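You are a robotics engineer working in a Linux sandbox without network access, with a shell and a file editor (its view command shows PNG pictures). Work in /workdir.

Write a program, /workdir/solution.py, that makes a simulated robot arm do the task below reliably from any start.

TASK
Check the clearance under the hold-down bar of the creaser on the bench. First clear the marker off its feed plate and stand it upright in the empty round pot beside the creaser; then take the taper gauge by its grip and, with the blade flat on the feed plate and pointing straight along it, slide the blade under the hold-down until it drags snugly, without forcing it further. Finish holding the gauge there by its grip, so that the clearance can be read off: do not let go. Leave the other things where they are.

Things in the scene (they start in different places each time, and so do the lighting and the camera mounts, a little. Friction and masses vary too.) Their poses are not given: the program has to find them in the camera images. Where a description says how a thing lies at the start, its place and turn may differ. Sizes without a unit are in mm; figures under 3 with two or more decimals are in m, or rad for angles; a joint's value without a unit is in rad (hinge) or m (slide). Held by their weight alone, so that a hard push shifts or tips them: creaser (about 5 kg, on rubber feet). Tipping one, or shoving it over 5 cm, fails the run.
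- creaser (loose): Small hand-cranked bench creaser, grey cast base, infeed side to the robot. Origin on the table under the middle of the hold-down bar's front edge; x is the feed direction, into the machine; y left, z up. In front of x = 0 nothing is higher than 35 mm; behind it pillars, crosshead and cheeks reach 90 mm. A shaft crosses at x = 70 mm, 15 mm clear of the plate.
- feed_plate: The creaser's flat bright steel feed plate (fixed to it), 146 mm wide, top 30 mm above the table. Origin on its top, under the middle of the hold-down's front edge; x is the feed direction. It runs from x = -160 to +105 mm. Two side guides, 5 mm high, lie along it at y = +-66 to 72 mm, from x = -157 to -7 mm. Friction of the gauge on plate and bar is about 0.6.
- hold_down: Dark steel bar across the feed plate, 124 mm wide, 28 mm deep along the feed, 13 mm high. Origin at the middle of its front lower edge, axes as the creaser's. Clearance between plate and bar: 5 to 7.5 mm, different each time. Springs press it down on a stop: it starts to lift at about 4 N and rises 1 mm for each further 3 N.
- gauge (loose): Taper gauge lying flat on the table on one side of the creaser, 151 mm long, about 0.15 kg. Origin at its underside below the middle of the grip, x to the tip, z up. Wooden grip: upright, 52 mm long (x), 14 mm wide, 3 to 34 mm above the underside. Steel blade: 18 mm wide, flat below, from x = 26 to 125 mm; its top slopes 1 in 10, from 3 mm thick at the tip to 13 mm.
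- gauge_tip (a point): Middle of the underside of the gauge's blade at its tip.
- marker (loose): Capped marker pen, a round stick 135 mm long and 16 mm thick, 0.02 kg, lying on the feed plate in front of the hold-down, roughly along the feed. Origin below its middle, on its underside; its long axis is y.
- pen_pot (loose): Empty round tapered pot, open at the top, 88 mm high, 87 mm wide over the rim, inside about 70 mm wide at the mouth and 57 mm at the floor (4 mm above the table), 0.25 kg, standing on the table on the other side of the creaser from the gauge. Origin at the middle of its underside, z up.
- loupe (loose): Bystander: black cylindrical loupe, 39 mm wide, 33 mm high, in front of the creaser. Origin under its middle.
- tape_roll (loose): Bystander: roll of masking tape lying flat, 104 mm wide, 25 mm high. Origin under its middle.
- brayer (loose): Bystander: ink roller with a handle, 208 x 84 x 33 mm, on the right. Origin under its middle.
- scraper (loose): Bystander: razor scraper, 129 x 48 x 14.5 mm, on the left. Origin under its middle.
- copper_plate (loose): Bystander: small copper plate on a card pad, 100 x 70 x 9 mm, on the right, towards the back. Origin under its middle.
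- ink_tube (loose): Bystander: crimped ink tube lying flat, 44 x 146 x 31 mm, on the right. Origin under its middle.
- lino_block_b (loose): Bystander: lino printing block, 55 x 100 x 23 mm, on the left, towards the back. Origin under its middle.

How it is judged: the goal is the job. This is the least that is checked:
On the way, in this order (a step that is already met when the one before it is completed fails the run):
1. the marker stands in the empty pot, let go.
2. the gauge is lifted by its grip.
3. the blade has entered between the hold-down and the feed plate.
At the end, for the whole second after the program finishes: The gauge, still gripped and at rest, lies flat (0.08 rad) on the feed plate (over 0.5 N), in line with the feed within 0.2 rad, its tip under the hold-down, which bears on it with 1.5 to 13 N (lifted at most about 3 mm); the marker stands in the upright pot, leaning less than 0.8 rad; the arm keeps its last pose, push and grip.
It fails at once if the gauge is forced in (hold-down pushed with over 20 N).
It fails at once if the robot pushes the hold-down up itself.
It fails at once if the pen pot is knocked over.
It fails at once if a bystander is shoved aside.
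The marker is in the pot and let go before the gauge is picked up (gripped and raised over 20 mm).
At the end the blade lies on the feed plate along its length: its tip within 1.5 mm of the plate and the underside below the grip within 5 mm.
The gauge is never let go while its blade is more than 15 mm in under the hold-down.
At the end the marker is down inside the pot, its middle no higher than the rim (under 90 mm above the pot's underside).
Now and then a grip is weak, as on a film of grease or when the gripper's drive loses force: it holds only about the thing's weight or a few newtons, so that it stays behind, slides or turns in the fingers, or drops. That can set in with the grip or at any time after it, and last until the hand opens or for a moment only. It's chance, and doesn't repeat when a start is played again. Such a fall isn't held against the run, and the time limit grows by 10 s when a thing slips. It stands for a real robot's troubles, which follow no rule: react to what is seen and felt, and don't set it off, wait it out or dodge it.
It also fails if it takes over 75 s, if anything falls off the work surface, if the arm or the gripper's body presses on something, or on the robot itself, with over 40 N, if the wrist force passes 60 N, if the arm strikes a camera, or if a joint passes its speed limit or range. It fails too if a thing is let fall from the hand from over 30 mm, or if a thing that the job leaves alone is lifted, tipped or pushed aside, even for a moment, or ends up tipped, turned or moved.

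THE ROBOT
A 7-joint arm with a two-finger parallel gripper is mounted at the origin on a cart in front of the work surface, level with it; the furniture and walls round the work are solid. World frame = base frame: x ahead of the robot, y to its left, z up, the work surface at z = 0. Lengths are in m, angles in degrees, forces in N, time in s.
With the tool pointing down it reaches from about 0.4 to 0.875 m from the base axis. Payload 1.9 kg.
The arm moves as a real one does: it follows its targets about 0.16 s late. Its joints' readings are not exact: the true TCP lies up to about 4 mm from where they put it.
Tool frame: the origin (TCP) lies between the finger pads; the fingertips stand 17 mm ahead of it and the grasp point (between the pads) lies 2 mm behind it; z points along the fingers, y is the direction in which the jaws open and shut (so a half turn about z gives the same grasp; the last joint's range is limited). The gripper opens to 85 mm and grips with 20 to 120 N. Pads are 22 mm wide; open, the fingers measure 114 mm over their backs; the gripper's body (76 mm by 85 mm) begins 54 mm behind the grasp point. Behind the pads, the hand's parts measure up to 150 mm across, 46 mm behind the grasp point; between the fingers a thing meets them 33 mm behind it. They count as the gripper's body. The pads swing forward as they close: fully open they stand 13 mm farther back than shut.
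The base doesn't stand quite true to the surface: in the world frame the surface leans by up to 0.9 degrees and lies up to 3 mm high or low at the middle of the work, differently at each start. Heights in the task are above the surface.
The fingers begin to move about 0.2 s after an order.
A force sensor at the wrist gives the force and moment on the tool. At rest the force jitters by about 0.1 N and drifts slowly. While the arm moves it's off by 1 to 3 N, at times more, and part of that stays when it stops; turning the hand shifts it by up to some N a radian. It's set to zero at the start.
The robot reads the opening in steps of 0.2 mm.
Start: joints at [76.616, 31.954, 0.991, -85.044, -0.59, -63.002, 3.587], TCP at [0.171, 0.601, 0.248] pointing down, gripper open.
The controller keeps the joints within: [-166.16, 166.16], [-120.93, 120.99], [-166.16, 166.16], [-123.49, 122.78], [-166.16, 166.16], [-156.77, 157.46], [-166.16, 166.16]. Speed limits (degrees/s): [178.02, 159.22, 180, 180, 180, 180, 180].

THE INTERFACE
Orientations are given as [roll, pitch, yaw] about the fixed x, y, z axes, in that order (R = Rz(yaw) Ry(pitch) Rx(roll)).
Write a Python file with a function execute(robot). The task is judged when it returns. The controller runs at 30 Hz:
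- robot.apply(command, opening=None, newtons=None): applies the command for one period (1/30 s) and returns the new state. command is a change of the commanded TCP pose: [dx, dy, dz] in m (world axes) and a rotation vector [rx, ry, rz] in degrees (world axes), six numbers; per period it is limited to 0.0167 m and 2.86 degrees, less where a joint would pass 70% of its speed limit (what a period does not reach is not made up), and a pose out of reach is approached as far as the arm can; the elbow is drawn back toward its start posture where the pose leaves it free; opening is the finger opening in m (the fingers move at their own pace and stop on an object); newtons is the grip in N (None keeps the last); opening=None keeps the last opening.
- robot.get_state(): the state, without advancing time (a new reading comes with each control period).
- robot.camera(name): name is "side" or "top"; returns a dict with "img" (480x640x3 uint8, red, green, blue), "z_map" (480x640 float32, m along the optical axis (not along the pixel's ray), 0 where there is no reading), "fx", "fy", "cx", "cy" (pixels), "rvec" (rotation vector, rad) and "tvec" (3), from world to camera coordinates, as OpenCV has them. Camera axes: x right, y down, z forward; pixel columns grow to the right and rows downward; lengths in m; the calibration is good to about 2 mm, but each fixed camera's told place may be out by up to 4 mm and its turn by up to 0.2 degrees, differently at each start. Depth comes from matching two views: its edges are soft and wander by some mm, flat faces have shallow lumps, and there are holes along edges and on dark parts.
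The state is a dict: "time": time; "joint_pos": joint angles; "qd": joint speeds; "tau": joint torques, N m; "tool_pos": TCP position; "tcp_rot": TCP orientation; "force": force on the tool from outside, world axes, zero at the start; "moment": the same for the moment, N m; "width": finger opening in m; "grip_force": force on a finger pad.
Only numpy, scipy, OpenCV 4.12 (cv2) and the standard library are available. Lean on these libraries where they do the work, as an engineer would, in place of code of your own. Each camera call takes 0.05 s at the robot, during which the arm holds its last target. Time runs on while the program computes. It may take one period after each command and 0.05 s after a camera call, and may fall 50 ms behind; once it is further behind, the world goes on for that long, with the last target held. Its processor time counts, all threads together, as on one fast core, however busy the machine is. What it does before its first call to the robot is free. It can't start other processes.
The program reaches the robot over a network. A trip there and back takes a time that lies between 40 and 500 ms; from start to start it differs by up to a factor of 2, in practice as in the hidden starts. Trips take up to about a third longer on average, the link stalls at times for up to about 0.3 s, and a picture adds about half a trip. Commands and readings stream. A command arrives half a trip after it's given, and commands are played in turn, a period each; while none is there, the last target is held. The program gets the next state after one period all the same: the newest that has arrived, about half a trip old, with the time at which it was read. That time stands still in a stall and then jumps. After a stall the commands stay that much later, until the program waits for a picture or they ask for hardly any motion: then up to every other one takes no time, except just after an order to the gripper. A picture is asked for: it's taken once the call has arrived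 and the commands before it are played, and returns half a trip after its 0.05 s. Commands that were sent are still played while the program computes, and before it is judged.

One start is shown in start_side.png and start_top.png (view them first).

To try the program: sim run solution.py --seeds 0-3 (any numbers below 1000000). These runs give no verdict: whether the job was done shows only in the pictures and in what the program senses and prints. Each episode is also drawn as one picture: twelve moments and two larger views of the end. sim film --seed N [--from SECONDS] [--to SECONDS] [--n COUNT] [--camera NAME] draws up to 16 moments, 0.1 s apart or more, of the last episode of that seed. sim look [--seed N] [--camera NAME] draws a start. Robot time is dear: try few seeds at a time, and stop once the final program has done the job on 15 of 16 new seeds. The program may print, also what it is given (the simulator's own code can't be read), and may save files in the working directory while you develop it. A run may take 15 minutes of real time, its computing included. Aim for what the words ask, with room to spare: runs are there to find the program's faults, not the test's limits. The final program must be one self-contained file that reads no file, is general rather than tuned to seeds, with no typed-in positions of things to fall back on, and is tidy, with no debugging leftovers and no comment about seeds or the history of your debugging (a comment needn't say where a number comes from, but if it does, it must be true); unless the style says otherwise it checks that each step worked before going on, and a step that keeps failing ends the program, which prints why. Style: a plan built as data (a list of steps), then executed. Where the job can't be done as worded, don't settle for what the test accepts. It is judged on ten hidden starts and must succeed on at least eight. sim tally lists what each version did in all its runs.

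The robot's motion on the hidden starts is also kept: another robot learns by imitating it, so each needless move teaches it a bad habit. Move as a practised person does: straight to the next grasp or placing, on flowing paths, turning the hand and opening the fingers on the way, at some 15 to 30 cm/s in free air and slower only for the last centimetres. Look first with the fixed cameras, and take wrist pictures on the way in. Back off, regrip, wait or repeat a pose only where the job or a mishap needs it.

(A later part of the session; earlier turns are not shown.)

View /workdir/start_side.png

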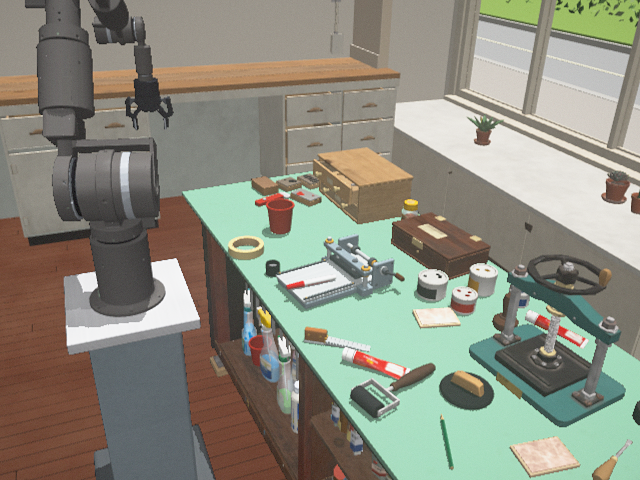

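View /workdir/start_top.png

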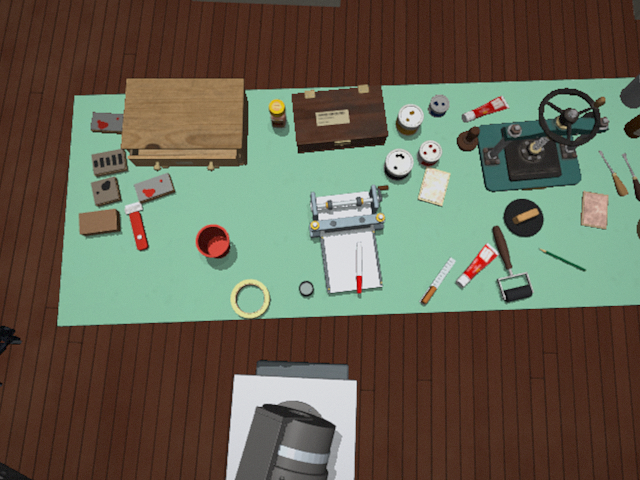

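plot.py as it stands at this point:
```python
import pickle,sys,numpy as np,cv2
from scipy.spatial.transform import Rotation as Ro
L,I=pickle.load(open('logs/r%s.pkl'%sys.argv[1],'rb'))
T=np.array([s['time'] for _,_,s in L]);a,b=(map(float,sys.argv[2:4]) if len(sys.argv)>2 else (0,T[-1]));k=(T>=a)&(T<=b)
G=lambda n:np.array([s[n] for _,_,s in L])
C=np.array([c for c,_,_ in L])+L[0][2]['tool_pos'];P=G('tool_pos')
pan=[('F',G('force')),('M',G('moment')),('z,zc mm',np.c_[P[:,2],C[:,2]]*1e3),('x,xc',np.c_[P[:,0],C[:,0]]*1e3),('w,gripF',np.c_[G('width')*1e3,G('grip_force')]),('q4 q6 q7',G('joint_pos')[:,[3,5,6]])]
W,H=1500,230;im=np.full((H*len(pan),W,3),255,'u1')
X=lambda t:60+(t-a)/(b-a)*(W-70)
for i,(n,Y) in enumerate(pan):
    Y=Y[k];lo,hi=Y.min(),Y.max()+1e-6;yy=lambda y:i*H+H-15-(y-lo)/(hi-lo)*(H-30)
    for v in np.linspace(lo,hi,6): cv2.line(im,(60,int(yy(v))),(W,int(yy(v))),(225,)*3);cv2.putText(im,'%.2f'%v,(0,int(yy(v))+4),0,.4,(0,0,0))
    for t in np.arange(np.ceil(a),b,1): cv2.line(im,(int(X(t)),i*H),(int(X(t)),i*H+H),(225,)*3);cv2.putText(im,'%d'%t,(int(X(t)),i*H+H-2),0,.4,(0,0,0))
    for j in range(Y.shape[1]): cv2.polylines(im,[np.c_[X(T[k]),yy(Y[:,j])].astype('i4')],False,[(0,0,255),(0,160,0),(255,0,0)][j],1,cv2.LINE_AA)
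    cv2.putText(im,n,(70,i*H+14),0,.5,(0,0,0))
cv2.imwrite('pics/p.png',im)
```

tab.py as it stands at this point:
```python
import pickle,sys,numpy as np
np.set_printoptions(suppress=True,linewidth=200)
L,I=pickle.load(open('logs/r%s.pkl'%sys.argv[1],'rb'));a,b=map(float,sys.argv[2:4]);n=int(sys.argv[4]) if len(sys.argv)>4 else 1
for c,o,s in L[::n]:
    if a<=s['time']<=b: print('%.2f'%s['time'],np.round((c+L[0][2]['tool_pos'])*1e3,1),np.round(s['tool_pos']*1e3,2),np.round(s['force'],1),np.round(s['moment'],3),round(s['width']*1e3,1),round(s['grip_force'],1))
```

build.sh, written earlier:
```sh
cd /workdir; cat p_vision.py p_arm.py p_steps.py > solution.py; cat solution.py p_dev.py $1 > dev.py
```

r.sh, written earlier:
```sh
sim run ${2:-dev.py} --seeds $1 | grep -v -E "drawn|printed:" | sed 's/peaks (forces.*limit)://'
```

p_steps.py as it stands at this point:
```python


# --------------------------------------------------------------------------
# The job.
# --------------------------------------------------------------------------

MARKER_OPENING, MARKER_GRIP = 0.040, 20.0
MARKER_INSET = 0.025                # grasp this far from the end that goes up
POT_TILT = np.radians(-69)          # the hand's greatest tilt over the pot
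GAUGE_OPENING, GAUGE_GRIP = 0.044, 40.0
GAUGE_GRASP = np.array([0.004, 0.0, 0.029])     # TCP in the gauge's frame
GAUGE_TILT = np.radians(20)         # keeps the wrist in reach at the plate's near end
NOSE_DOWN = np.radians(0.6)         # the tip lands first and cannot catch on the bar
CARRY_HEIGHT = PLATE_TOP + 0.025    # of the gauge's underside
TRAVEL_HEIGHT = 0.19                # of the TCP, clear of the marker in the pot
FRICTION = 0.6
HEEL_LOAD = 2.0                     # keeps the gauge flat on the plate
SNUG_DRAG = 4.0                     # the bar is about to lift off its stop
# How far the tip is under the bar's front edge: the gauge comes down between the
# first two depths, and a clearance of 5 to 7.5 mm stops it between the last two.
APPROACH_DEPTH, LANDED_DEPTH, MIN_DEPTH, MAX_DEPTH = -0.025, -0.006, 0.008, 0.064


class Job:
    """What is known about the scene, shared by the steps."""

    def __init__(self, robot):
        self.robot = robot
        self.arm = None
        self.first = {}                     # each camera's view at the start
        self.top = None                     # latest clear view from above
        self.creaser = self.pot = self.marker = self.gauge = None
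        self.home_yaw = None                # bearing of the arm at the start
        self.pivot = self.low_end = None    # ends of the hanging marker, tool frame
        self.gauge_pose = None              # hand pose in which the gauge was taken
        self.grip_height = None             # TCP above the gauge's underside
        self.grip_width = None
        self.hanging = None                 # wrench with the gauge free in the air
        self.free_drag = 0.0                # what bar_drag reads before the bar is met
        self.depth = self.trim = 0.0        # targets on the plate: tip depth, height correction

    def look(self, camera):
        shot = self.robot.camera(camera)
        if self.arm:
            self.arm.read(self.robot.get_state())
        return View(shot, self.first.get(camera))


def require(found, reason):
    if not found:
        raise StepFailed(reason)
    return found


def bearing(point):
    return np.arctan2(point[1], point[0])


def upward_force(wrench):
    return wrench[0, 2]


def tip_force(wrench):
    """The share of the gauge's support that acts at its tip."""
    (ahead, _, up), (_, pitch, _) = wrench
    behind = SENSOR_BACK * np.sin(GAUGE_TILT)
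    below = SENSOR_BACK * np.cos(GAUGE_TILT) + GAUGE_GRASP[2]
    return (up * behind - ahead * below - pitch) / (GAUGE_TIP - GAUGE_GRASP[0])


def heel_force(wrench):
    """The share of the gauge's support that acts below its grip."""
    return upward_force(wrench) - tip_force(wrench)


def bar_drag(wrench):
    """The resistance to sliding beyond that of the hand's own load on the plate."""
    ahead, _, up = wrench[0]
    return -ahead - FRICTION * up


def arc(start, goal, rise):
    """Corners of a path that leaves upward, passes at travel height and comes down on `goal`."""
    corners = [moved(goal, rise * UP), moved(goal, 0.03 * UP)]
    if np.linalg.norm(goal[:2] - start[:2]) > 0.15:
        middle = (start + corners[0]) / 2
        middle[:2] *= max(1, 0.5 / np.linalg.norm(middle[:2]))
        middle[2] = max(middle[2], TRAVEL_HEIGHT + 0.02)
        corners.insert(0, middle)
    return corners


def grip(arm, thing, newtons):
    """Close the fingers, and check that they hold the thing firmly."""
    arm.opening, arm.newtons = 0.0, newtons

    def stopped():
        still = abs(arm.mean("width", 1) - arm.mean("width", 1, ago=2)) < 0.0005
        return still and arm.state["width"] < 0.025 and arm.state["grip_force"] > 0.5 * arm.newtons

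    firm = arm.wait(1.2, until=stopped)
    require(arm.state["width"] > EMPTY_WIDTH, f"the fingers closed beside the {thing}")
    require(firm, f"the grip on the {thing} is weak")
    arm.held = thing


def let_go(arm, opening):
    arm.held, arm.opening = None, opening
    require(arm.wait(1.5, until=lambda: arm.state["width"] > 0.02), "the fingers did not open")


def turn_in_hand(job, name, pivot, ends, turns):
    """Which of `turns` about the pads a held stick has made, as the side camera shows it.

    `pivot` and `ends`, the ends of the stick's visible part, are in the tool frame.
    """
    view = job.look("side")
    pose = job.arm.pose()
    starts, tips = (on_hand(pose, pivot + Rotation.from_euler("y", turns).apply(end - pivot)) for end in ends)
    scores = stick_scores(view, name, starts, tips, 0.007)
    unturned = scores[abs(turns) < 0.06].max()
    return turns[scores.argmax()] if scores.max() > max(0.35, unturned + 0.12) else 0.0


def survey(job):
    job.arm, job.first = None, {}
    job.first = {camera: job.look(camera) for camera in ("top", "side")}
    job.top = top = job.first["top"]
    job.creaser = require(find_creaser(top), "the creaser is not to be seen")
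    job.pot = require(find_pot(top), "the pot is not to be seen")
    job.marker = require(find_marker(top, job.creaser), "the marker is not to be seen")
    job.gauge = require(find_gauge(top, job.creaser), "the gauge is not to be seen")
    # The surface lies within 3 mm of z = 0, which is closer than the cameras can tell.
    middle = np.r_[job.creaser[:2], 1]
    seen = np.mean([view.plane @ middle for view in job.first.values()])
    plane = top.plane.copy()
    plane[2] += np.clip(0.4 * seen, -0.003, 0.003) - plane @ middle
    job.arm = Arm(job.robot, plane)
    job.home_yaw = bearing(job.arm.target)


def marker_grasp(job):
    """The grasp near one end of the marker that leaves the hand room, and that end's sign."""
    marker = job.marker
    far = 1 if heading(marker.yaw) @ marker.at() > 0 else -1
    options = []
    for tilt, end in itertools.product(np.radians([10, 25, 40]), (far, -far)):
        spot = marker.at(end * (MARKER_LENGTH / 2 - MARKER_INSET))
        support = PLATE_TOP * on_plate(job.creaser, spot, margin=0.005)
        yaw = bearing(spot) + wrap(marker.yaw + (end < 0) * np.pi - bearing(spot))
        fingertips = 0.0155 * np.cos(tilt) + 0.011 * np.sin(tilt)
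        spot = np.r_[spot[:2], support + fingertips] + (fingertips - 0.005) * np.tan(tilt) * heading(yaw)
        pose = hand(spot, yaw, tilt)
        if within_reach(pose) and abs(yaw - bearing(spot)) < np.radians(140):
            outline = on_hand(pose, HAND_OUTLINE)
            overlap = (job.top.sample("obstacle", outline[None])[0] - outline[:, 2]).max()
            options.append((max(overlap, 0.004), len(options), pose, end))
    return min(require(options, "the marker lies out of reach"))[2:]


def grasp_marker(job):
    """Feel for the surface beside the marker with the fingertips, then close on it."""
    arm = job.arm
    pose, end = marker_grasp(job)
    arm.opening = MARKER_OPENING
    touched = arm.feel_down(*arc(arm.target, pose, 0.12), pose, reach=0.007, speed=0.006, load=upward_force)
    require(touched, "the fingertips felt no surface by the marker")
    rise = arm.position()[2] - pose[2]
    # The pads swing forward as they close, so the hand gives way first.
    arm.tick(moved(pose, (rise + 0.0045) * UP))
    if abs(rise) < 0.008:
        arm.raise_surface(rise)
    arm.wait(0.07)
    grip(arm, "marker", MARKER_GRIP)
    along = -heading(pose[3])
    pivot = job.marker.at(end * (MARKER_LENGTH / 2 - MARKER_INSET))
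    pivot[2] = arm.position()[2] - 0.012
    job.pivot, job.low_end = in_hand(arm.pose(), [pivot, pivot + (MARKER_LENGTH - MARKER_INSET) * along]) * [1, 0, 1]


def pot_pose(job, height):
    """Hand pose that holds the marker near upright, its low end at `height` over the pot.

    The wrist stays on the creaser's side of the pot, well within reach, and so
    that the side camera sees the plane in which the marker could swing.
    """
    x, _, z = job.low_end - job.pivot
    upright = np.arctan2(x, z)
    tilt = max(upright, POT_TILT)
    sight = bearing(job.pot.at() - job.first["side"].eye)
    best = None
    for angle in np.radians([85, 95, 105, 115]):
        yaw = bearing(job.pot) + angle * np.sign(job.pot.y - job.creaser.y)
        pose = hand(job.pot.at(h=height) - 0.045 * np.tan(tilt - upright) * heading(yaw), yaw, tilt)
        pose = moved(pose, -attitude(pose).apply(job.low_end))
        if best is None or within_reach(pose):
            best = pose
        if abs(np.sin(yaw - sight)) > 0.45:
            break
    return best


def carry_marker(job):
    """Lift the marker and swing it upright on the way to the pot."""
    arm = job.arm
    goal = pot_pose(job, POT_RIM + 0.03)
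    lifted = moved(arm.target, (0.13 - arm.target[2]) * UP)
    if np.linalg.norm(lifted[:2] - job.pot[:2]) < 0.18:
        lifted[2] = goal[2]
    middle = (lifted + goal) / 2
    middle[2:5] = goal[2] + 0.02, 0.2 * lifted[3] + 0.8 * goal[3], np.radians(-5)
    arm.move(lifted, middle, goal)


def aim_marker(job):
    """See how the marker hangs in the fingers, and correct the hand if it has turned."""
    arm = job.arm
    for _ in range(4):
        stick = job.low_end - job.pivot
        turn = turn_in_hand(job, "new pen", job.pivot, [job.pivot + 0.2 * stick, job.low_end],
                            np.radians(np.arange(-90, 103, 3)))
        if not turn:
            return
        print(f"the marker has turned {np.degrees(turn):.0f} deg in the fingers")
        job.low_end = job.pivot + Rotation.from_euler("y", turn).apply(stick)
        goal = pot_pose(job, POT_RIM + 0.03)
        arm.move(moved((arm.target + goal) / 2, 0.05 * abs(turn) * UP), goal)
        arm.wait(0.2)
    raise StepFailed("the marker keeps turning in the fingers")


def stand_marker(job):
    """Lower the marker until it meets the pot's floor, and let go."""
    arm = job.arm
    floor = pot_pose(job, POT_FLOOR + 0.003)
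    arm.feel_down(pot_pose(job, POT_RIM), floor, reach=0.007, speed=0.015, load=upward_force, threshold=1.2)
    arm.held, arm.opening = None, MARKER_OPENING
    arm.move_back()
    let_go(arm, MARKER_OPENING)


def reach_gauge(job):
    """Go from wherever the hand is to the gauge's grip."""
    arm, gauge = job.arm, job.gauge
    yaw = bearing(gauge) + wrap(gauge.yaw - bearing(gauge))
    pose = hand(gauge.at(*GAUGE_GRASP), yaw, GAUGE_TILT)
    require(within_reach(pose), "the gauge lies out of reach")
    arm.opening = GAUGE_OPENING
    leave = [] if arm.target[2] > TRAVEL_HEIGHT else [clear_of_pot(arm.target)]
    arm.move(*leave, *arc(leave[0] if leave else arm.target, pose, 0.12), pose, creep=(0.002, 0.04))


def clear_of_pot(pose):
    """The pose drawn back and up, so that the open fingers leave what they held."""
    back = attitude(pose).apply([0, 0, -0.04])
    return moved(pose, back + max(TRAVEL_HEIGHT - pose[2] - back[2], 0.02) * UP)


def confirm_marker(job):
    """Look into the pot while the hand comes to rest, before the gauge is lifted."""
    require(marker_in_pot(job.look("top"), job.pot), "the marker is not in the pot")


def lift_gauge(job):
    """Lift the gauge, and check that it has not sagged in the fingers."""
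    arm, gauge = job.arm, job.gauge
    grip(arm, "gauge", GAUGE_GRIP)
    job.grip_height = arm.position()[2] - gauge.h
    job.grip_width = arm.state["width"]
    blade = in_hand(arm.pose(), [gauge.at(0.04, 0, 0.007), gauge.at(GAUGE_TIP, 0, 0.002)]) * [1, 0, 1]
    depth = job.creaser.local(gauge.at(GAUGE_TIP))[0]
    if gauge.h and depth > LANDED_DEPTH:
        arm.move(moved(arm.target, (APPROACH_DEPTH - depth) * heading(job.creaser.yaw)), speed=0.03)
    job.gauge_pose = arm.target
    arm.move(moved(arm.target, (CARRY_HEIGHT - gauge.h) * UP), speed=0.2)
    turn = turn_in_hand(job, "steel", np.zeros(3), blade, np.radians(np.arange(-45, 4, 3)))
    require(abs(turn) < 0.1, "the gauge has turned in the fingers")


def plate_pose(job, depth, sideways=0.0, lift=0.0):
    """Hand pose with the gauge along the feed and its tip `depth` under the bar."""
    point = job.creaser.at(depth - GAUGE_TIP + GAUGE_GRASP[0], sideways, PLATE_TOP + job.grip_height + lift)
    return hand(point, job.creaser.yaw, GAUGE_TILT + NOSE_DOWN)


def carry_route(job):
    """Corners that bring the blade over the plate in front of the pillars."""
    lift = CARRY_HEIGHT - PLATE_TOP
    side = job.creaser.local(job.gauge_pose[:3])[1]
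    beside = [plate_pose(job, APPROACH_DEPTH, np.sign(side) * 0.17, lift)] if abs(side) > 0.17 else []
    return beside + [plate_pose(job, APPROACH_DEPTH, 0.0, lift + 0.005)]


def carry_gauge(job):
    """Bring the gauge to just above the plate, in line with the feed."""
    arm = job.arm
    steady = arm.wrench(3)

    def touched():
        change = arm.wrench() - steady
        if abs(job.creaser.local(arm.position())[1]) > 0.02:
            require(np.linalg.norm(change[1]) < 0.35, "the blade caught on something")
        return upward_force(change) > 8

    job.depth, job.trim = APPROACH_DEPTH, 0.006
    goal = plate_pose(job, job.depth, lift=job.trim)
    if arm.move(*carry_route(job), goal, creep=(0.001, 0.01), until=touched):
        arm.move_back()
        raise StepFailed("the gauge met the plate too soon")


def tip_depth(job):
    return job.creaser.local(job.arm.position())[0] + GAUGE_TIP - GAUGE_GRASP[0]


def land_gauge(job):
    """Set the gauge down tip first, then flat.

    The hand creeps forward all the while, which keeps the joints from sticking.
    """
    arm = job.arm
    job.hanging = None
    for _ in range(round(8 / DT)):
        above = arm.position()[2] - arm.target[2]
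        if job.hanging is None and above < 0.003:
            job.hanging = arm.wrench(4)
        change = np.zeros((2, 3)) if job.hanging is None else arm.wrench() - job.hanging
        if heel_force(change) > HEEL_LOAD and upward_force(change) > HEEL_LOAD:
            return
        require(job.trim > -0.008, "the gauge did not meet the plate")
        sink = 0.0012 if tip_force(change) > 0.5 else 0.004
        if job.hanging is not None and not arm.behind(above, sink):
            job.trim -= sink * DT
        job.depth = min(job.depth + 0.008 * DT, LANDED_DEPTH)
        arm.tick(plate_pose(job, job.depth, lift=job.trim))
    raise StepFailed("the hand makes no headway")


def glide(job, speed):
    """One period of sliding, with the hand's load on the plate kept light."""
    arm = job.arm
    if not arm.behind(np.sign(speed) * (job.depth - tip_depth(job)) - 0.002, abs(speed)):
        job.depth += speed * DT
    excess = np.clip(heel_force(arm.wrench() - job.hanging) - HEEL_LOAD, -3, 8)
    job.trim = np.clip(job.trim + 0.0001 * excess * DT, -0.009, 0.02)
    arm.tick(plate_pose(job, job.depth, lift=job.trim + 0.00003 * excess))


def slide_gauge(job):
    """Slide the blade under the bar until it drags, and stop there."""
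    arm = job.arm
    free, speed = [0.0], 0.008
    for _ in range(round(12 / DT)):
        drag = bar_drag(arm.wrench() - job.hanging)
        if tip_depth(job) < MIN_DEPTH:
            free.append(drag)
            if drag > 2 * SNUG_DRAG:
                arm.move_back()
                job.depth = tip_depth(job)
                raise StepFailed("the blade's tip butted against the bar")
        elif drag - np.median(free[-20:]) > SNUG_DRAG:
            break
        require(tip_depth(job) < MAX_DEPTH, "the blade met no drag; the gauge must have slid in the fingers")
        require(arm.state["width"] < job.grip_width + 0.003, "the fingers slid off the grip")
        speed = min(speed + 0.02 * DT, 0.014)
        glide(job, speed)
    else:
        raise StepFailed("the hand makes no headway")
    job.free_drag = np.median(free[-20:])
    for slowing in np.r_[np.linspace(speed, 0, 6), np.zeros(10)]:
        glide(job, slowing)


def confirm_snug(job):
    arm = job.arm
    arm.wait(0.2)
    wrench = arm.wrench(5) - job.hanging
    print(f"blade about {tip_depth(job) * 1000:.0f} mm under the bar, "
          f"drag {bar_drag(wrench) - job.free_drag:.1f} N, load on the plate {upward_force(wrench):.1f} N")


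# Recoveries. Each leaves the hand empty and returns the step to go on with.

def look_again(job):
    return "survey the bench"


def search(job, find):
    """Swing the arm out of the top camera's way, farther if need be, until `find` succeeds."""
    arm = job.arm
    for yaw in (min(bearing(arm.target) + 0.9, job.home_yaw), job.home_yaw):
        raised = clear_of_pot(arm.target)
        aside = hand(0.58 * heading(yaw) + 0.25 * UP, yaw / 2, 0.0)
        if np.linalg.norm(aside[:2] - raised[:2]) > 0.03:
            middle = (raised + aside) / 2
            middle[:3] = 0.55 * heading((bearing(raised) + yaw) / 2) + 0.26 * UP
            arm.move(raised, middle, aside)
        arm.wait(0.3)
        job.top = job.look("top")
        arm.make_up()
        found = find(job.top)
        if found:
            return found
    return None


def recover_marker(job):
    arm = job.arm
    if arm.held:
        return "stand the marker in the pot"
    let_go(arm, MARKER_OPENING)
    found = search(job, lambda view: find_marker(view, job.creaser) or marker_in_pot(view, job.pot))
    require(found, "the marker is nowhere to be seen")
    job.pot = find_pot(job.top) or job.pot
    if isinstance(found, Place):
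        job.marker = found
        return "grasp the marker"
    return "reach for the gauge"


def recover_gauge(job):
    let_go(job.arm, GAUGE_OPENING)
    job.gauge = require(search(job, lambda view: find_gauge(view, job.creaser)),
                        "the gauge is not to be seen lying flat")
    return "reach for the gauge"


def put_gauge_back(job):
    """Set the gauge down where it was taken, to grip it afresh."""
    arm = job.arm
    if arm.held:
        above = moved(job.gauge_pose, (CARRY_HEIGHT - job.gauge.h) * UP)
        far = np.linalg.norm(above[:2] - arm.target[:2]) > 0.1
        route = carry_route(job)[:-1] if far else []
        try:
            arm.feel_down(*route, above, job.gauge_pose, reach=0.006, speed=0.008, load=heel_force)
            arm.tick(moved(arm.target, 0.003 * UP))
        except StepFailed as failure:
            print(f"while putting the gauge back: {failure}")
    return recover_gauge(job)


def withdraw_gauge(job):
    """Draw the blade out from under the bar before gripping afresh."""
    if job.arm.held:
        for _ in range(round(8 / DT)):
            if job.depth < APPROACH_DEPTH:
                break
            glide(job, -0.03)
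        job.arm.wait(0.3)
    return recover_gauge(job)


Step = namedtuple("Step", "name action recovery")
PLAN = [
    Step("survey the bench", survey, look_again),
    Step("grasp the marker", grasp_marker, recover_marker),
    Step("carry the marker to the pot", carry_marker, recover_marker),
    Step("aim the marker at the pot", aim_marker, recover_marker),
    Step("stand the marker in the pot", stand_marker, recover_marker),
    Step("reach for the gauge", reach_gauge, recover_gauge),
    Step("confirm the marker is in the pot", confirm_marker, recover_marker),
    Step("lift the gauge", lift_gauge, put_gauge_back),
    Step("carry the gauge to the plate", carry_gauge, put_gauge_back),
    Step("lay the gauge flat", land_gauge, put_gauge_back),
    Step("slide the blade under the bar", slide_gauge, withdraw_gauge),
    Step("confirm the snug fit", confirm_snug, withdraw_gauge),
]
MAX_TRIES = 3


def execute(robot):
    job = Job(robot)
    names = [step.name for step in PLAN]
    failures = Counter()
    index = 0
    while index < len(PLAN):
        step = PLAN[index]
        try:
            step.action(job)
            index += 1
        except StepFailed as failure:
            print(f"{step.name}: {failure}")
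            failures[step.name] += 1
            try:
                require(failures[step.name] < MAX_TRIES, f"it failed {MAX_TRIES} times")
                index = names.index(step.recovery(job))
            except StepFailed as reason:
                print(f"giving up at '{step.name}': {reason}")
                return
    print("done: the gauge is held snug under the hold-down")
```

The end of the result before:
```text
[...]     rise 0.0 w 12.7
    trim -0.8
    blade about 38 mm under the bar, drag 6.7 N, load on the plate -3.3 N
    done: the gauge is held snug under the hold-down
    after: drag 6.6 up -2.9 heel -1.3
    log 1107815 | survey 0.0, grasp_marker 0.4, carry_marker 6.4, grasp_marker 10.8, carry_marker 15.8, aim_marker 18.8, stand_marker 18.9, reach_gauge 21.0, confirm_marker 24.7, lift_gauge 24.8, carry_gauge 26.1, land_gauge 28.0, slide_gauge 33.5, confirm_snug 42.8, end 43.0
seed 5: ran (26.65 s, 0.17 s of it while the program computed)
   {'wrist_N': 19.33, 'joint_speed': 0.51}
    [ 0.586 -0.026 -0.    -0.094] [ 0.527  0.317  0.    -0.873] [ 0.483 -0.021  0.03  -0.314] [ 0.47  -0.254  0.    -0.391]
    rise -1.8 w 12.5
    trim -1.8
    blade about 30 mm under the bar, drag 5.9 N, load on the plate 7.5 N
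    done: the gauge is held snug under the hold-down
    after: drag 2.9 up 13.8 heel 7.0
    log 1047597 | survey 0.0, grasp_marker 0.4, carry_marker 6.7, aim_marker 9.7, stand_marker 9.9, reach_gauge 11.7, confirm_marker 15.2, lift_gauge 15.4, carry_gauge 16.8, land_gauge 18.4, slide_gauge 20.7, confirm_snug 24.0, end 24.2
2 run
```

```bash
cd /workdir; python3 plot.py 969907 17.5 32; cp pics/p.png pics/p1.png; python3 plot.py 1047597 17.8 25.5;  python3 tab.py 969907 18 21 3; python3 tab.py 1107815 6 8 2
```

View /workdir/pics/p1.png

View /workdir/pics/p.png

```text
18.02 [391.5 -31.6  63.6] [392.06 -42.99  76.08] [-0.8 -0.8 -0.6] [ 0.022 -0.3   -0.027] 13.3 41.4
18.12 [391.6 -31.4  62.1] [392.07 -36.31  70.16] [ 0.4  0.6 -1.8] [-0.017 -0.307 -0.02 ] 13.3 41.4
18.22 [391.6 -31.4  61.4] [391.48 -33.71  65.72] [ 0.4 -0.2 -1.8] [-0.043 -0.299 -0.006] 13.3 41.4
18.32 [391.8 -31.5  61.1] [391.4  -32.7   63.55] [ 0.3  0.  -1.6] [-0.05  -0.304 -0.005] 13.3 41.4
18.42 [392.6 -31.6  60.7] [391.61 -32.14  62.76] [-0.4 -0.1 -1.7] [-0.055 -0.29  -0.005] 13.3 41.4
18.52 [393.4 -31.7  60.6] [391.72 -31.74  62.35] [-0.1  0.3 -2. ] [-0.063 -0.301 -0.008] 13.3 41.4
18.62 [394.2 -31.8  60.5] [391.51 -31.28  61.77] [-0.3 -0.1 -1.6] [-0.048 -0.293 -0.005] 13.3 41.4
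18.73 [395.  -31.9  60.4] [391.32 -30.87  61.24] [ 0.  -0.  -1.6] [-0.049 -0.292 -0.001] 13.3 41.4
18.82 [395.8 -32.1  60.2] [391.18 -30.5   60.82] [-0.1  0.1 -1.6] [-0.057 -0.307 -0.014] 13.3 41.4
18.92 [396.6 -32.2  60. ] [391.5  -30.11  60.44] [-0.4  0.  -1.9] [-0.04  -0.294 -0.018] 13.3 41.4
18.97 [397.4 -32.3  59.9] [392.93 -29.96  60.4 ] [-0.2  0.3 -2.1] [-0.051 -0.302 -0.016] 13.3 41.4
18.97 [398.2 -32.4  59.9] [392.93 -29.96  60.4 ] [-0.2  0.3 -2.1] [-0.051 -0.302 -0.016] 13.3 41.4
19.22 [399.  -32.6  59.8] [396.54 -29.51  60.56] [-0.4 -0.1 -1.9] [-0.051 -0.305 -0.012] 13.3 41.4
19.32 [399.7 -32.7  59.7] [397.01 -30.15  60.68] [-0.4 -0.1 -1.7] [-0.054 -0.293 -0.002] 13.3 41.4
19.42 [400.5 -32.8  59.6] [397.72 -31.14  60.74] [-0.3 -0.2 -2.2] [-0.045 -0.301 -0.005] 13.3 41.4
19.52 [401.3 -32.9  59.5] [398.53 -31.69  60.72] [-0.2 -0.3 -1.9] [-0.054 -0.299 -0.004] 13.3 41.4
19.62 [402.1 -33.   59.3] [399.32 -32.05  60.64] [-0.5 -0.4 -1.9] [-0.052 -0.299 -0.008] 13.3 41.4
19.73 [402.9 -33.2  59.2] [400.19 -32.32  60.54] [-0.4 -0.4 -1.7] [-0.044 -0.3   -0.005] 13.3 41.4
19.82 [403.7 -33.3  59.1] [400.92 -32.48  60.45] [-0.2 -0.2 -1.7] [-0.058 -0.301 -0.017] 13.3 41.4
19.92 [404.5 -33.4  59. ] [401.72 -32.64  60.34] [-0.6 -0.  -2. ] [-0.045 -0.295 -0.005] 13.3 41.4
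20.02 [405.3 -33.5  58.9] [402.58 -32.79  60.23] [-0.3 -0.1 -1.7] [-0.048 -0.289 -0.004] 13.3 41.4
20.12 [406.1 -33.7  58.8] [403.31 -32.91  60.12] [-0.3 -0.1 -1.9] [-0.054 -0.313 -0.01 ] 13.3 41.4
20.22 [406.9 -33.8  58.7] [404.1  -33.04  60.01] [-0.3 -0.  -2.1] [-0.047 -0.299 -0.009] 13.3 41.4
20.32 [407.7 -33.9  58.5] [404.9  -33.16  59.9 ] [-0.3 -0.2 -1.8] [-0.051 -0.302 -0.018] 13.3 41.4
20.42 [408.4 -34.   58.4] [405.69 -33.29  59.78] [-0.5 -0.2 -1.8] [-0.048 -0.287 -0.015] 13.3 41.4
20.52 [409.2 -34.2  58.3] [406.47 -33.42  59.67] [-0.5 -0.2 -2.2] [-0.051 -0.299 -0.007] 13.3 41.4
20.62 [410.  -34.3  58.2] [407.26 -33.54  59.55] [-0.3  0.1 -2. ] [-0.037 -0.303 -0.014] 13.3 41.4
20.72 [410.4 -34.3  58.1] [408.05 -33.66  59.43] [-0.1  0.  -2. ] [-0.055 -0.305 -0.01 ] 13.3 41.4
20.82 [410.4 -34.3  57.9] [408.84 -33.79  59.32] [-0.6 -0.  -1.7] [-0.045 -0.296 -0.006] 13.3 41.4
20.92 [410.4 -34.3  57.8] [409.63 -33.91  59.2 ] [-0.3 -0.2 -1.7] [-0.046 -0.285 -0.005] 13.3 41.4
6.01 [503.1 -10.6  53. ] [503.53 -10.4   49.11] [ 0.   0.3 -0.3] [ 0.    -0.099 -0.013] 40.0 0.0
6.08 [503.1 -10.6  53. ] [504.56 -10.49  51.05] [0.3 1.  0.1] [-0.008 -0.124 -0.009] 40.0 0.0
6.14 [503.1 -10.6  53. ] [504.89 -10.5   52.77] [ 0.5  0.8 -0.5] [-0.01  -0.122 -0.009] 40.0 0.0
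6.21 [503.1 -10.6  53. ] [504.53 -10.46  53.65] [ 0.6  1.  -0.1] [-0.005 -0.119 -0.012] 37.6 0.0
6.28 [503.1 -10.6  53. ] [504.17 -10.42  53.83] [ 0.2  0.6 -0.1] [-0.004 -0.113  0.001] 28.0 0.0
6.34 [503.1 -10.6  53. ] [503.82 -10.4   53.75] [ 0.1  0.6 -0.1] [ 0.001 -0.113 -0.008] 18.0 0.0
6.41 [503.1 -10.6  53. ] [503.67 -10.43  53.76] [0.8 0.8 4. ] [ 0.072 -0.039  0.015] 12.7 19.8
6.47 [503.1 -10.6  53.3] [503.59 -10.43  53.79] [0.6 0.2 0.6] [-0.023 -0.173  0.002] 12.7 19.4
6.54 [503.1 -10.6  55. ] [503.43 -10.4   53.79] [0.9 0.5 0.7] [-0.023 -0.173  0.008] 12.7 19.4
6.61 [503.1 -10.5  59.6] [503.3  -10.39  53.81] [0.5 0.4 0.5] [-0.036 -0.164 -0.005] 12.7 19.6
6.67 [503.1  -9.8  67.4] [503.15 -10.35  53.81] [0.4 0.4 0.1] [-0.02  -0.135 -0.001] 13.3 7.4
6.74 [503.1  -8.2  78.1] [503.05 -10.32  53.83] [0.4 0.6 0.1] [-0.02  -0.138 -0.007] 13.5 6.0
6.81 [503.   -4.7  91.5] [503.06 -10.33  53.99] [ 0.   0.7 -0.2] [-0.018 -0.114 -0.005] 13.5 5.9
6.88 [502.9   1.  106.1] [503.13 -10.35  54.81] [ 0.6  0.7 -0.7] [-0.026 -0.149  0.004] 13.5 5.4
6.94 [502.8   8.4 120.2] [502.6  -10.29  57.34] [1.  1.2 0.2] [-0.015 -0.144 -0.012] 13.5 5.0
7.01 [502.7  16.4 132.2] [501.96 -10.25  62.35] [ 1.4  0.8 -0.5] [-0.001 -0.136 -0.002] 13.5 4.6
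7.08 [502.6  24.4 142.3] [501.44 -10.49  70.37] [-0.4  0.2 -0.7] [-0.006 -0.116 -0.009] 6.7 0.0
7.14 [502.6  28.4 146.8] [501.47 -10.03  81.42] [ 0.8 -0.5 -1.2] [-0.044 -0.113 -0.003] 0.2 0.0
7.21 [502.6  28.4 146.8] [502.48  -6.93  94.78] [ 0.1 -1.  -0.3] [-0.041 -0.09  -0.004] 0.0 0.0
7.28 [502.6  28.4 146.8] [504.07  -1.35 109.08] [1.  0.4 1.2] [-0.008 -0.141 -0.001] 0.0 0.0
7.34 [502.6  28.4 146.8] [504.43   5.86 122.53] [1.6 0.5 0.7] [ 0.008 -0.099 -0.011] 0.0 0.0
7.41 [502.6  28.4 146.8] [504.51  13.76 134.49] [ 0.8  0.9 -0.2] [ 0.033 -0.077 -0.004] 0.0 0.0
7.47 [502.6  28.4 146.8] [504.76  20.67 143.63] [-0.2  2.3  2. ] [ 0.076 -0.076 -0.014] 0.0 0.0
7.54 [502.6  28.4 146.8] [504.87  24.3  148.48] [0.5 1.2 1.2] [ 0.072 -0.079 -0.006] 0.0 0.0
7.61 [502.6  28.4 146.8] [504.32  25.56 149.43] [0.2 0.8 0.8] [ 0.04  -0.08  -0.001] 7.1 0.0
7.67 [502.6  28.4 146.8] [503.7   26.22 149.29] [0.4 0.9 0.2] [ 0.03  -0.076 -0.   ] 17.0 0.0
7.74 [502.6  28.4 147. ] [503.47  26.97 149.26] [0.3 0.4 0. ] [ 0.029 -0.09  -0.007] 27.1 0.0
7.81 [502.7  28.5 148.8] [503.4   27.72 149.27] [ 0.6  0.4 -0.4] [ 0.024 -0.093 -0.006] 37.0 0.0
7.88 [503.   28.8 153.4] [503.33  28.39 149.26] [0.9 0.7 0.1] [ 0.036 -0.085 -0.008] 40.0 0.0
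7.94 [503.5  30.4 161. ] [503.18  28.94 148.91] [0.3 1.2 0. ] [ 0.039 -0.078 -0.006] 40.0 0.0
```

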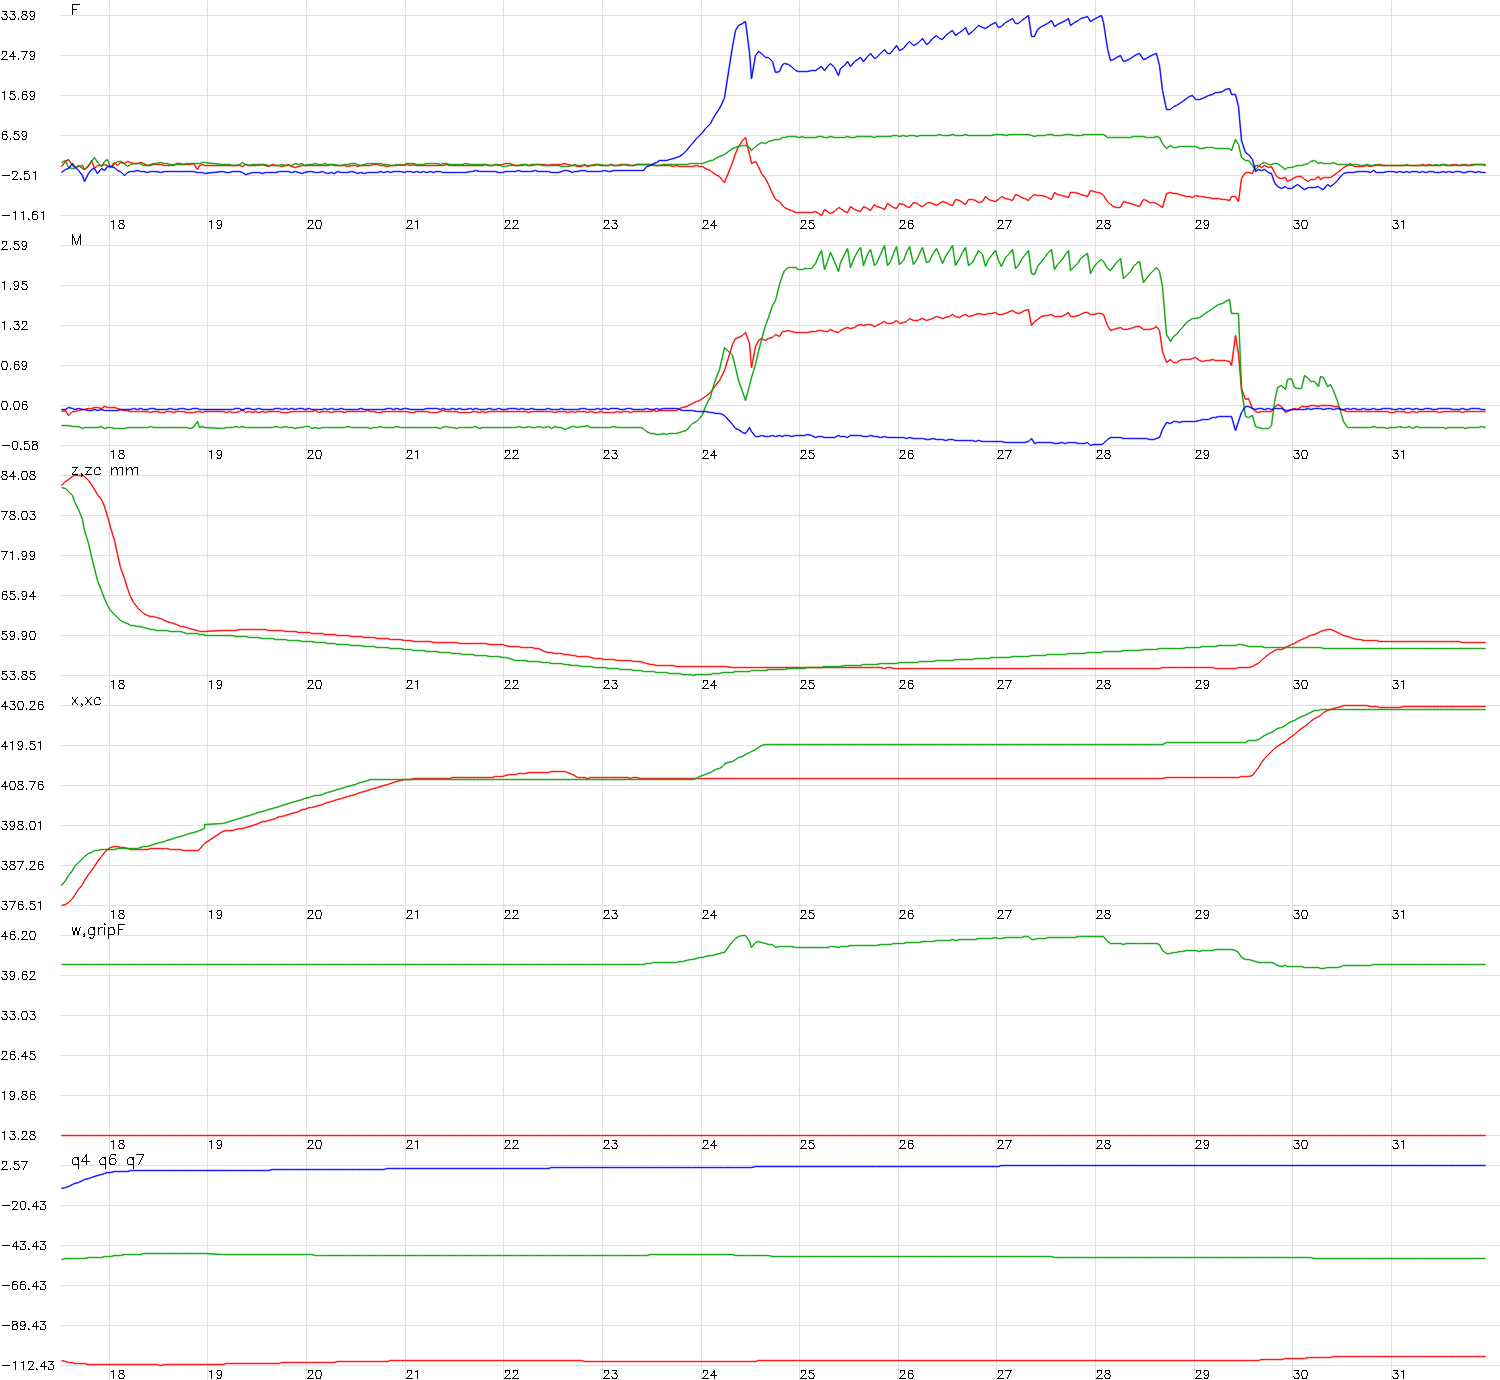

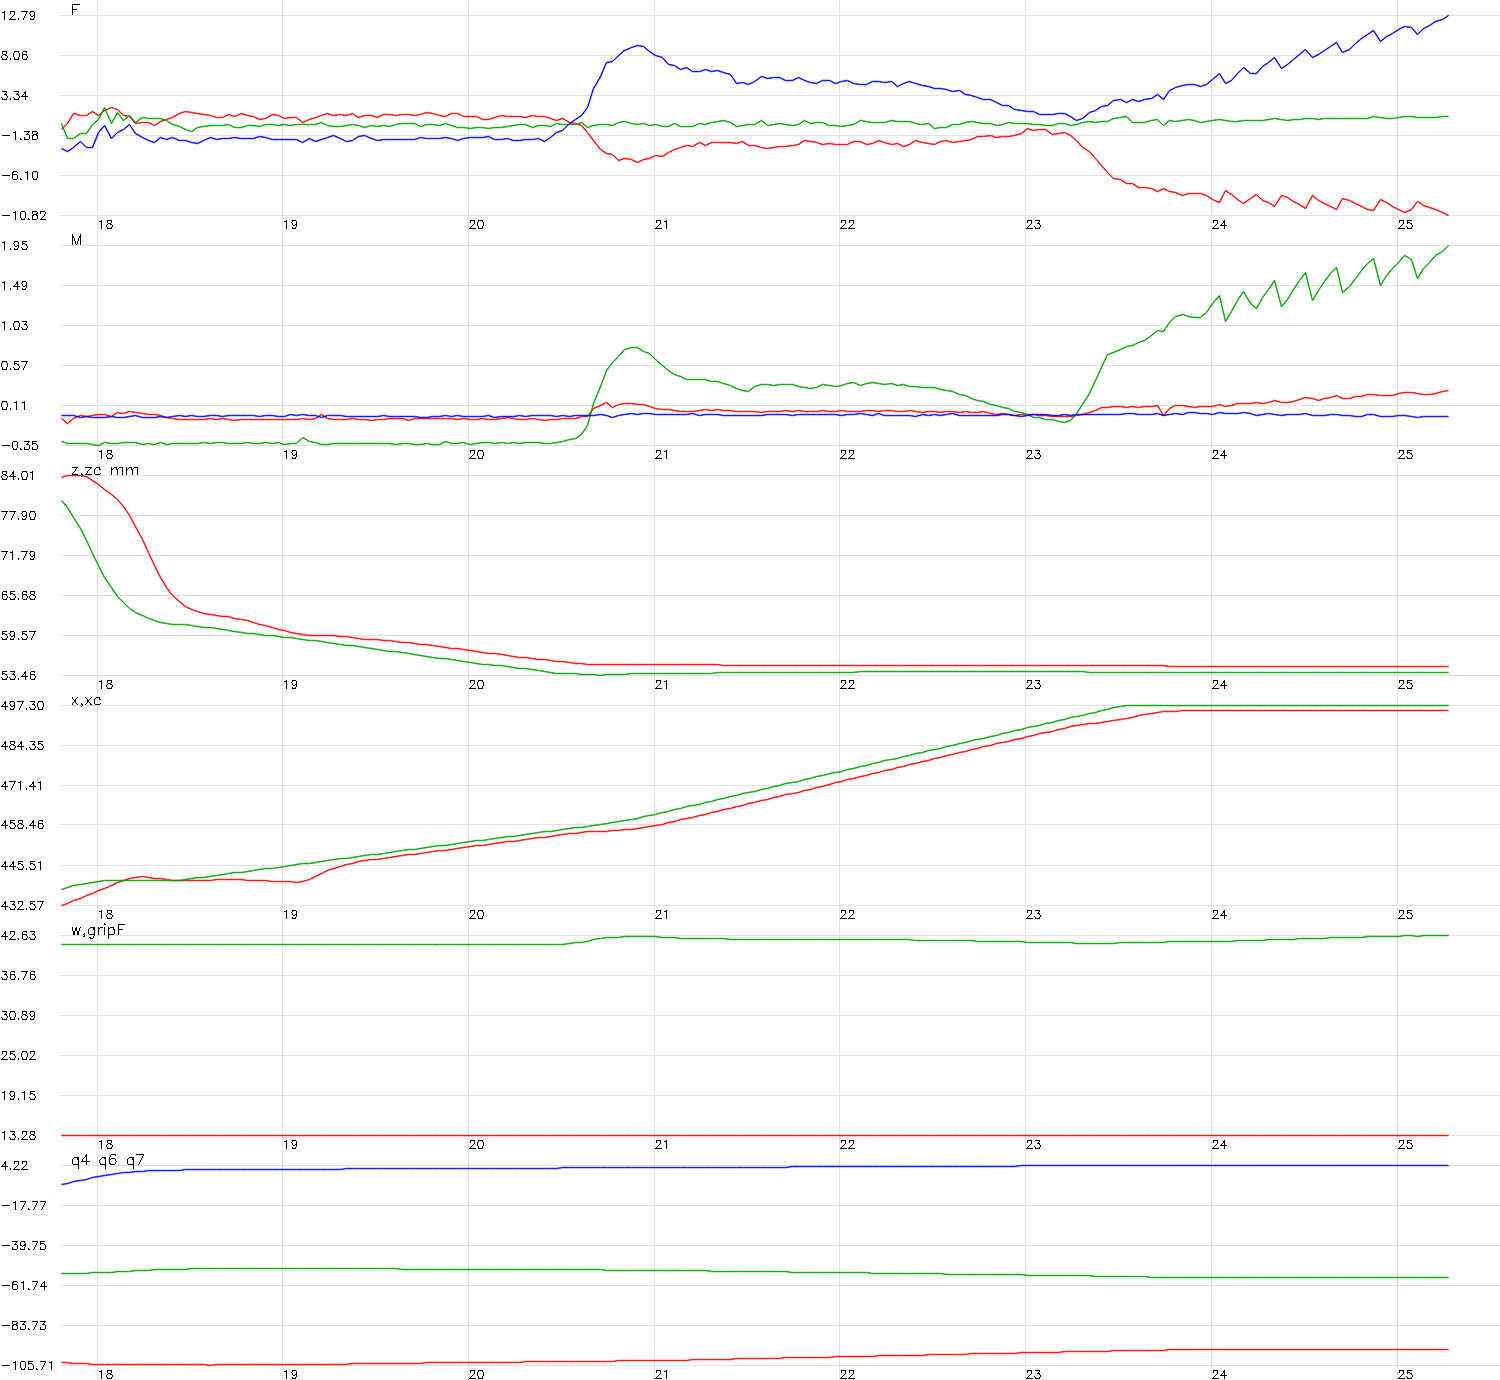

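```bash
cd /workdir; cat > ed.py <<'E'
def edit(f,pairs):
    s=open(f).read()
    for a,b in pairs:
        if isinstance(a,tuple):
            i=s.index(a[0]);j=s.index(a[1],i);s=s[:i]+b+s[j:]
        else:
            assert s.count(a)==1,a
            s=s.replace(a,b)
    open(f,'w').write(s)
E
python3 - <<'E'
from ed import edit
edit('p_steps.py',[
("GAUGE_TILT = np.radians(20)","GAUGE_TILT = np.radians(22)"),
("np.radians(0.6) ","np.radians(0.4) "),
("HEEL_LOAD = 2.0 ","HEEL_LOAD = 1.5 "),
("SNUG_DRAG = 4.0                     # the bar is about to lift off its stop\n",
 "SNUG_DRAG = 4.0                     # the bar is about to lift off its stop\nSNUG_TRAVEL = 0.004                 # from there on, to have it bear on the blade\nSLIDE_SPEED = 0.014\n"),
("= -0.025, -0.006, 0.008, 0.064","= -0.035, -0.005, 0.008, 0.064\nCLEAR_DEPTH = -0.02                 # where the gauge may be let go"),
("        self.free_drag = 0.0                # what bar_drag reads before the bar is met\n",
 "        self.seat = None                    # TCP height with the gauge flat on the plate\n        self.free_drag = 0.0                # what bar_drag reads before the bar is met\n"),
("0.0155 * np.cos","0.0145 * np.cos"),
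("reach=0.007, speed=0.006","reach=0.0065, speed=0.0065"),
("(APPROACH_DEPTH - depth) * heading","(CLEAR_DEPTH - depth) * heading"),
("speed=0.2)\n","speed=0.2, until=lambda: check_gauge_grip(job))\n"),
("def lift_gauge(job):",'''def check_gauge_grip(job):
    require(job.arm.mean("grip_force") > 0.3 * GAUGE_GRIP, "the grip on the gauge has gone weak")
    require(job.arm.mean("width") < job.grip_width + 0.003, "the fingers have been forced off the grip")


def lift_gauge(job):'''),
("plate_pose(job, APPROACH_DEPTH, np.sign(side) * 0.17, lift)","plate_pose(job, CLEAR_DEPTH - 0.005, np.sign(side) * 0.17, lift)"),
('''        change = arm.wrench() - steady
''','''        check_gauge_grip(job)
        change = arm.wrench() - steady
'''),
("APPROACH_DEPTH, 0.006\n","APPROACH_DEPTH + 0.006, 0.004\n"),
("arm.move(*carry_route(job), goal, creep=(0.001, 0.01), until=touched):","arm.move(*carry_route(job), plate_pose(job, APPROACH_DEPTH, lift=job.trim + 0.001), goal, until=touched):"),
(("def land_gauge","# Recoveries"),'''def land_gauge(job):
    """Set the gauge down tip first, then flat.

    The hand creeps forward all the while, which keeps the joints from sticking.
    """
    arm = job.arm
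    touched = False
    for _ in range(round(8 / DT)):
        check_gauge_grip(job)
        above = arm.position()[2] - arm.target[2]
        if not touched:
            job.hanging = arm.wrench(5, ago=5)
        change = arm.wrench() - job.hanging
        slow = abs(arm.mean("tool_pos", 1, ago=8) - arm.mean("tool_pos", 1))[2] < 0.003
        touched = upward_force(change) > (1.0 if slow else 3.0)
        if touched and heel_force(change) > HEEL_LOAD:
            job.seat = arm.position()[2]
            return
        require(job.trim > -0.008, "the gauge did not meet the plate")
        sink = 0.0015 if touched else 0.004
        if not arm.behind(above, sink):
            job.trim -= sink * DT
        job.depth += min(SLIDE_SPEED, 1.2 * (LANDED_DEPTH - job.depth)) * DT
        arm.tick(plate_pose(job, job.depth, lift=job.trim))
    raise StepFailed("the hand makes no headway")


def gap_to_plate(job):
    return job.arm.position()[2] - job.seat


def glide(job, speed):
    """One period of sliding, with the gauge kept lightly on the plate."""
    arm = job.arm
    if not arm.behind(np.sign(speed) * (job.depth - tip_depth(job)) - 0.001, abs(speed)):
        job.depth += speed * DT
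    excess = heel_force(arm.wrench() - job.hanging) - HEEL_LOAD
    if excess > 0:
        job.seat = arm.position()[2]
    rate = 0.0001 * np.clip(excess, -3, 6) - 1.2 * max(gap_to_plate(job) - 0.0002, 0)
    job.trim = np.clip(job.trim + rate * DT, -0.009, 0.009)
    relief = 0.00003 * np.clip(excess, -3, 30) + 0.00006 * np.clip(excess - 8, 0, 30)
    arm.tick(plate_pose(job, job.depth, lift=job.trim + relief))


def slide_gauge(job):
    """Slide the blade under the bar until, lying flat, it begins to drag."""
    arm = job.arm
    free = []
    easy_depth = MIN_DEPTH
    for _ in range(round(12 / DT)):
        depth, drag = tip_depth(job), bar_drag(arm.wrench() - job.hanging)
        if depth < MIN_DEPTH:
            require(drag < 2 * SNUG_DRAG, "the blade's tip butted against the bar")
            free.append(drag)
            job.free_drag = np.median(free[-20:])
        drag -= job.free_drag
        snug = depth >= MIN_DEPTH and drag > SNUG_DRAG
        if snug and gap_to_plate(job) < 0.0004:
            return
        if drag < 0.4 * SNUG_DRAG:
            easy_depth = max(depth, MIN_DEPTH)
        check_gauge_grip(job)
        require(depth < min(MAX_DEPTH, easy_depth + 0.012), "the gauge slides in the fingers")
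        glide(job, 0.0 if snug else SLIDE_SPEED)
    raise StepFailed("the hand makes no headway")


def hold_snug(job):
    """Go on just far enough for the bar to bear on the blade, then stop pushing."""
    arm = job.arm
    goal = tip_depth(job) + SNUG_TRAVEL
    for _ in range(round(1 / DT)):
        if tip_depth(job) > goal:
            break
        glide(job, np.clip(6 * (goal + 0.002 - job.depth), 0, SLIDE_SPEED))
    drag = bar_drag(arm.wrench(5) - job.hanging) - job.free_drag
    job.depth = min(job.depth, tip_depth(job) + 0.0008)
    for period in range(round(2.5 / DT)):
        glide(job, 0.0)
        load = upward_force(arm.wrench(4) - job.hanging)
        if period * DT > 0.4 and 0 < load < 15:
            break
    require(load > -2, "the gauge does not rest on the plate")
    print(f"the blade is about {tip_depth(job) * 1000:.0f} mm under the bar and drags with {drag:.1f} N")


'''),
(("def put_gauge_back","Step = namedtuple"),'''def put_gauge_down(job):
    """Set the gauge down, on the plate if it is over it or else where it lay, to grip it afresh."""
    arm = job.arm
    if arm.held:
        over_plate = abs(job.creaser.local(arm.target[:3])[1]) < 0.03
        goal = plate_pose(job, CLEAR_DEPTH) if over_plate else job.gauge_pose
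        far = np.linalg.norm(goal[:2] - arm.target[:2]) > 0.1
        route = carry_route(job)[:-1] if far else []
        above = moved(goal, max(arm.target[2] - goal[2], 0.012) * UP)
        try:
            arm.feel_down(*route, above, goal, reach=0.005, speed=0.005, load=heel_force)
            arm.held, arm.opening = None, GAUGE_OPENING
            arm.move_back()
        except StepFailed as failure:
            print(f"while putting the gauge down: {failure}")
    return recover_gauge(job)


def withdraw_gauge(job):
    """Draw the blade out from under the bar before letting go to grip afresh."""
    arm = job.arm
    if arm.held:
        job.depth = tip_depth(job)
        for _ in range(round(8 / DT)):
            if tip_depth(job) < CLEAR_DEPTH + 0.003:
                break
            glide(job, np.clip(8 * (CLEAR_DEPTH - job.depth), -0.04, 0))
        require(tip_depth(job) < LANDED_DEPTH, "the blade does not come out from under the bar")
    return recover_gauge(job)


'''),
("lift_gauge, put_gauge_back","lift_gauge, put_gauge_down"),("carry_gauge, put_gauge_back","carry_gauge, put_gauge_down"),("land_gauge, put_gauge_back","land_gauge, put_gauge_down"),
('Step("confirm the snug fit", confirm_snug,','Step("hold the gauge snug", hold_snug,'),
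])
E
sh build.sh; sh r.sh 2; sh r.sh 6-8
```

```text
seed 2: ran (27.06 s, 0.16 s of it while the program computed)
   {'wrist_N': 28.67, 'joint_speed': 0.47}
    [ 0.536 -0.054  0.    -0.154] [ 0.577  0.427  0.    -2.178] [ 0.443 -0.028  0.03  -0.377] [ 0.409 -0.262  0.    -0.384]
    rise -1.9 w 12.5
    trim -2.8
    the blade is about 37 mm under the bar and drags with 6.9 N
    done: the gauge is held snug under the hold-down
    after: drag 4.6 up 22.2 heel 13.5
    log 1295647 | survey 0.0, grasp_marker 0.4, carry_marker 6.3, aim_marker 9.4, stand_marker 9.5, reach_gauge 11.2, confirm_marker 14.9, lift_gauge 15.0, carry_gauge 16.3, land_gauge 17.8, slide_gauge 19.8, hold_snug 23.1, end 24.6
1 run
seed 6: ran (25.14 s, 0.24 s of it while the program computed)
   {'wrist_N': 33.13, 'joint_speed': 0.52}
    [ 0.515 -0.042  0.    -0.056] [ 0.516  0.223  0.    -2.388] [ 0.425 -0.033  0.03  -0.132] [ 0.448 -0.328  0.     0.496]
    rise 0.2 w 12.5
    trim 0.3
    the blade is about 29 mm under the bar and drags with -10.6 N
    done: the gauge is held snug under the hold-down
    after: drag 3.0 up 15.9 heel 11.0
    log 1371472 | survey 0.0, grasp_marker 0.4, carry_marker 5.8, aim_marker 8.5, stand_marker 8.7, reach_gauge 10.5, confirm_marker 13.6, lift_gauge 13.8, carry_gauge 15.1, land_gauge 16.9, slide_gauge 18.0, hold_snug 21.1, end 22.6
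seed 7: ran (25.17 s, 0.23 s of it while the program computed)
   {'wrist_N': 22.27, 'joint_speed': 0.44}
    [ 0.578 -0.089  0.    -0.119] [ 0.4   -0.219  0.     0.377] [ 0.482 -0.062  0.03   0.042] [ 0.537  0.234  0.    -0.412]
    rise -0.8 w 12.3
    trim 1.1
    the blade is about 28 mm under the bar and drags with 5.8 N
    done: the gauge is held snug under the hold-down
    after: drag 4.1 up 1.3 heel -0.7
    log 1376918 | survey 0.0, grasp_marker 0.5, carry_marker 6.2, aim_marker 9.3, stand_marker 9.5, reach_gauge 10.9, confirm_marker 14.1, lift_gauge 14.5, carry_gauge 15.9, land_gauge 17.8, slide_gauge 18.6, hold_snug 21.8, end 22.7
seed 8: ran (26.02 s, 0.21 s of it while the program computed)
   {'wrist_N': 23.03, 'joint_speed': 0.44}
    [ 0.553 -0.067  0.     0.115] [0.553 0.307 0.    0.244] [ 0.462 -0.083  0.03   0.049] [ 0.432 -0.322  0.    -0.139]
    rise -1.3 w 12.5
    trim -2.1
    the blade is about 28 mm under the bar and drags with 6.5 N
    done: the gauge is held snug under the hold-down
    after: drag 0.2 up 19.1 heel 13.1
    log 1382529 | survey 0.0, grasp_marker 0.5, carry_marker 6.6, aim_marker 9.3, stand_marker 9.5, reach_gauge 11.6, confirm_marker 15.0, lift_gauge 15.2, carry_gauge 16.5, land_gauge 18.1, slide_gauge 19.8, hold_snug 22.4, end 23.5
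3 run
```

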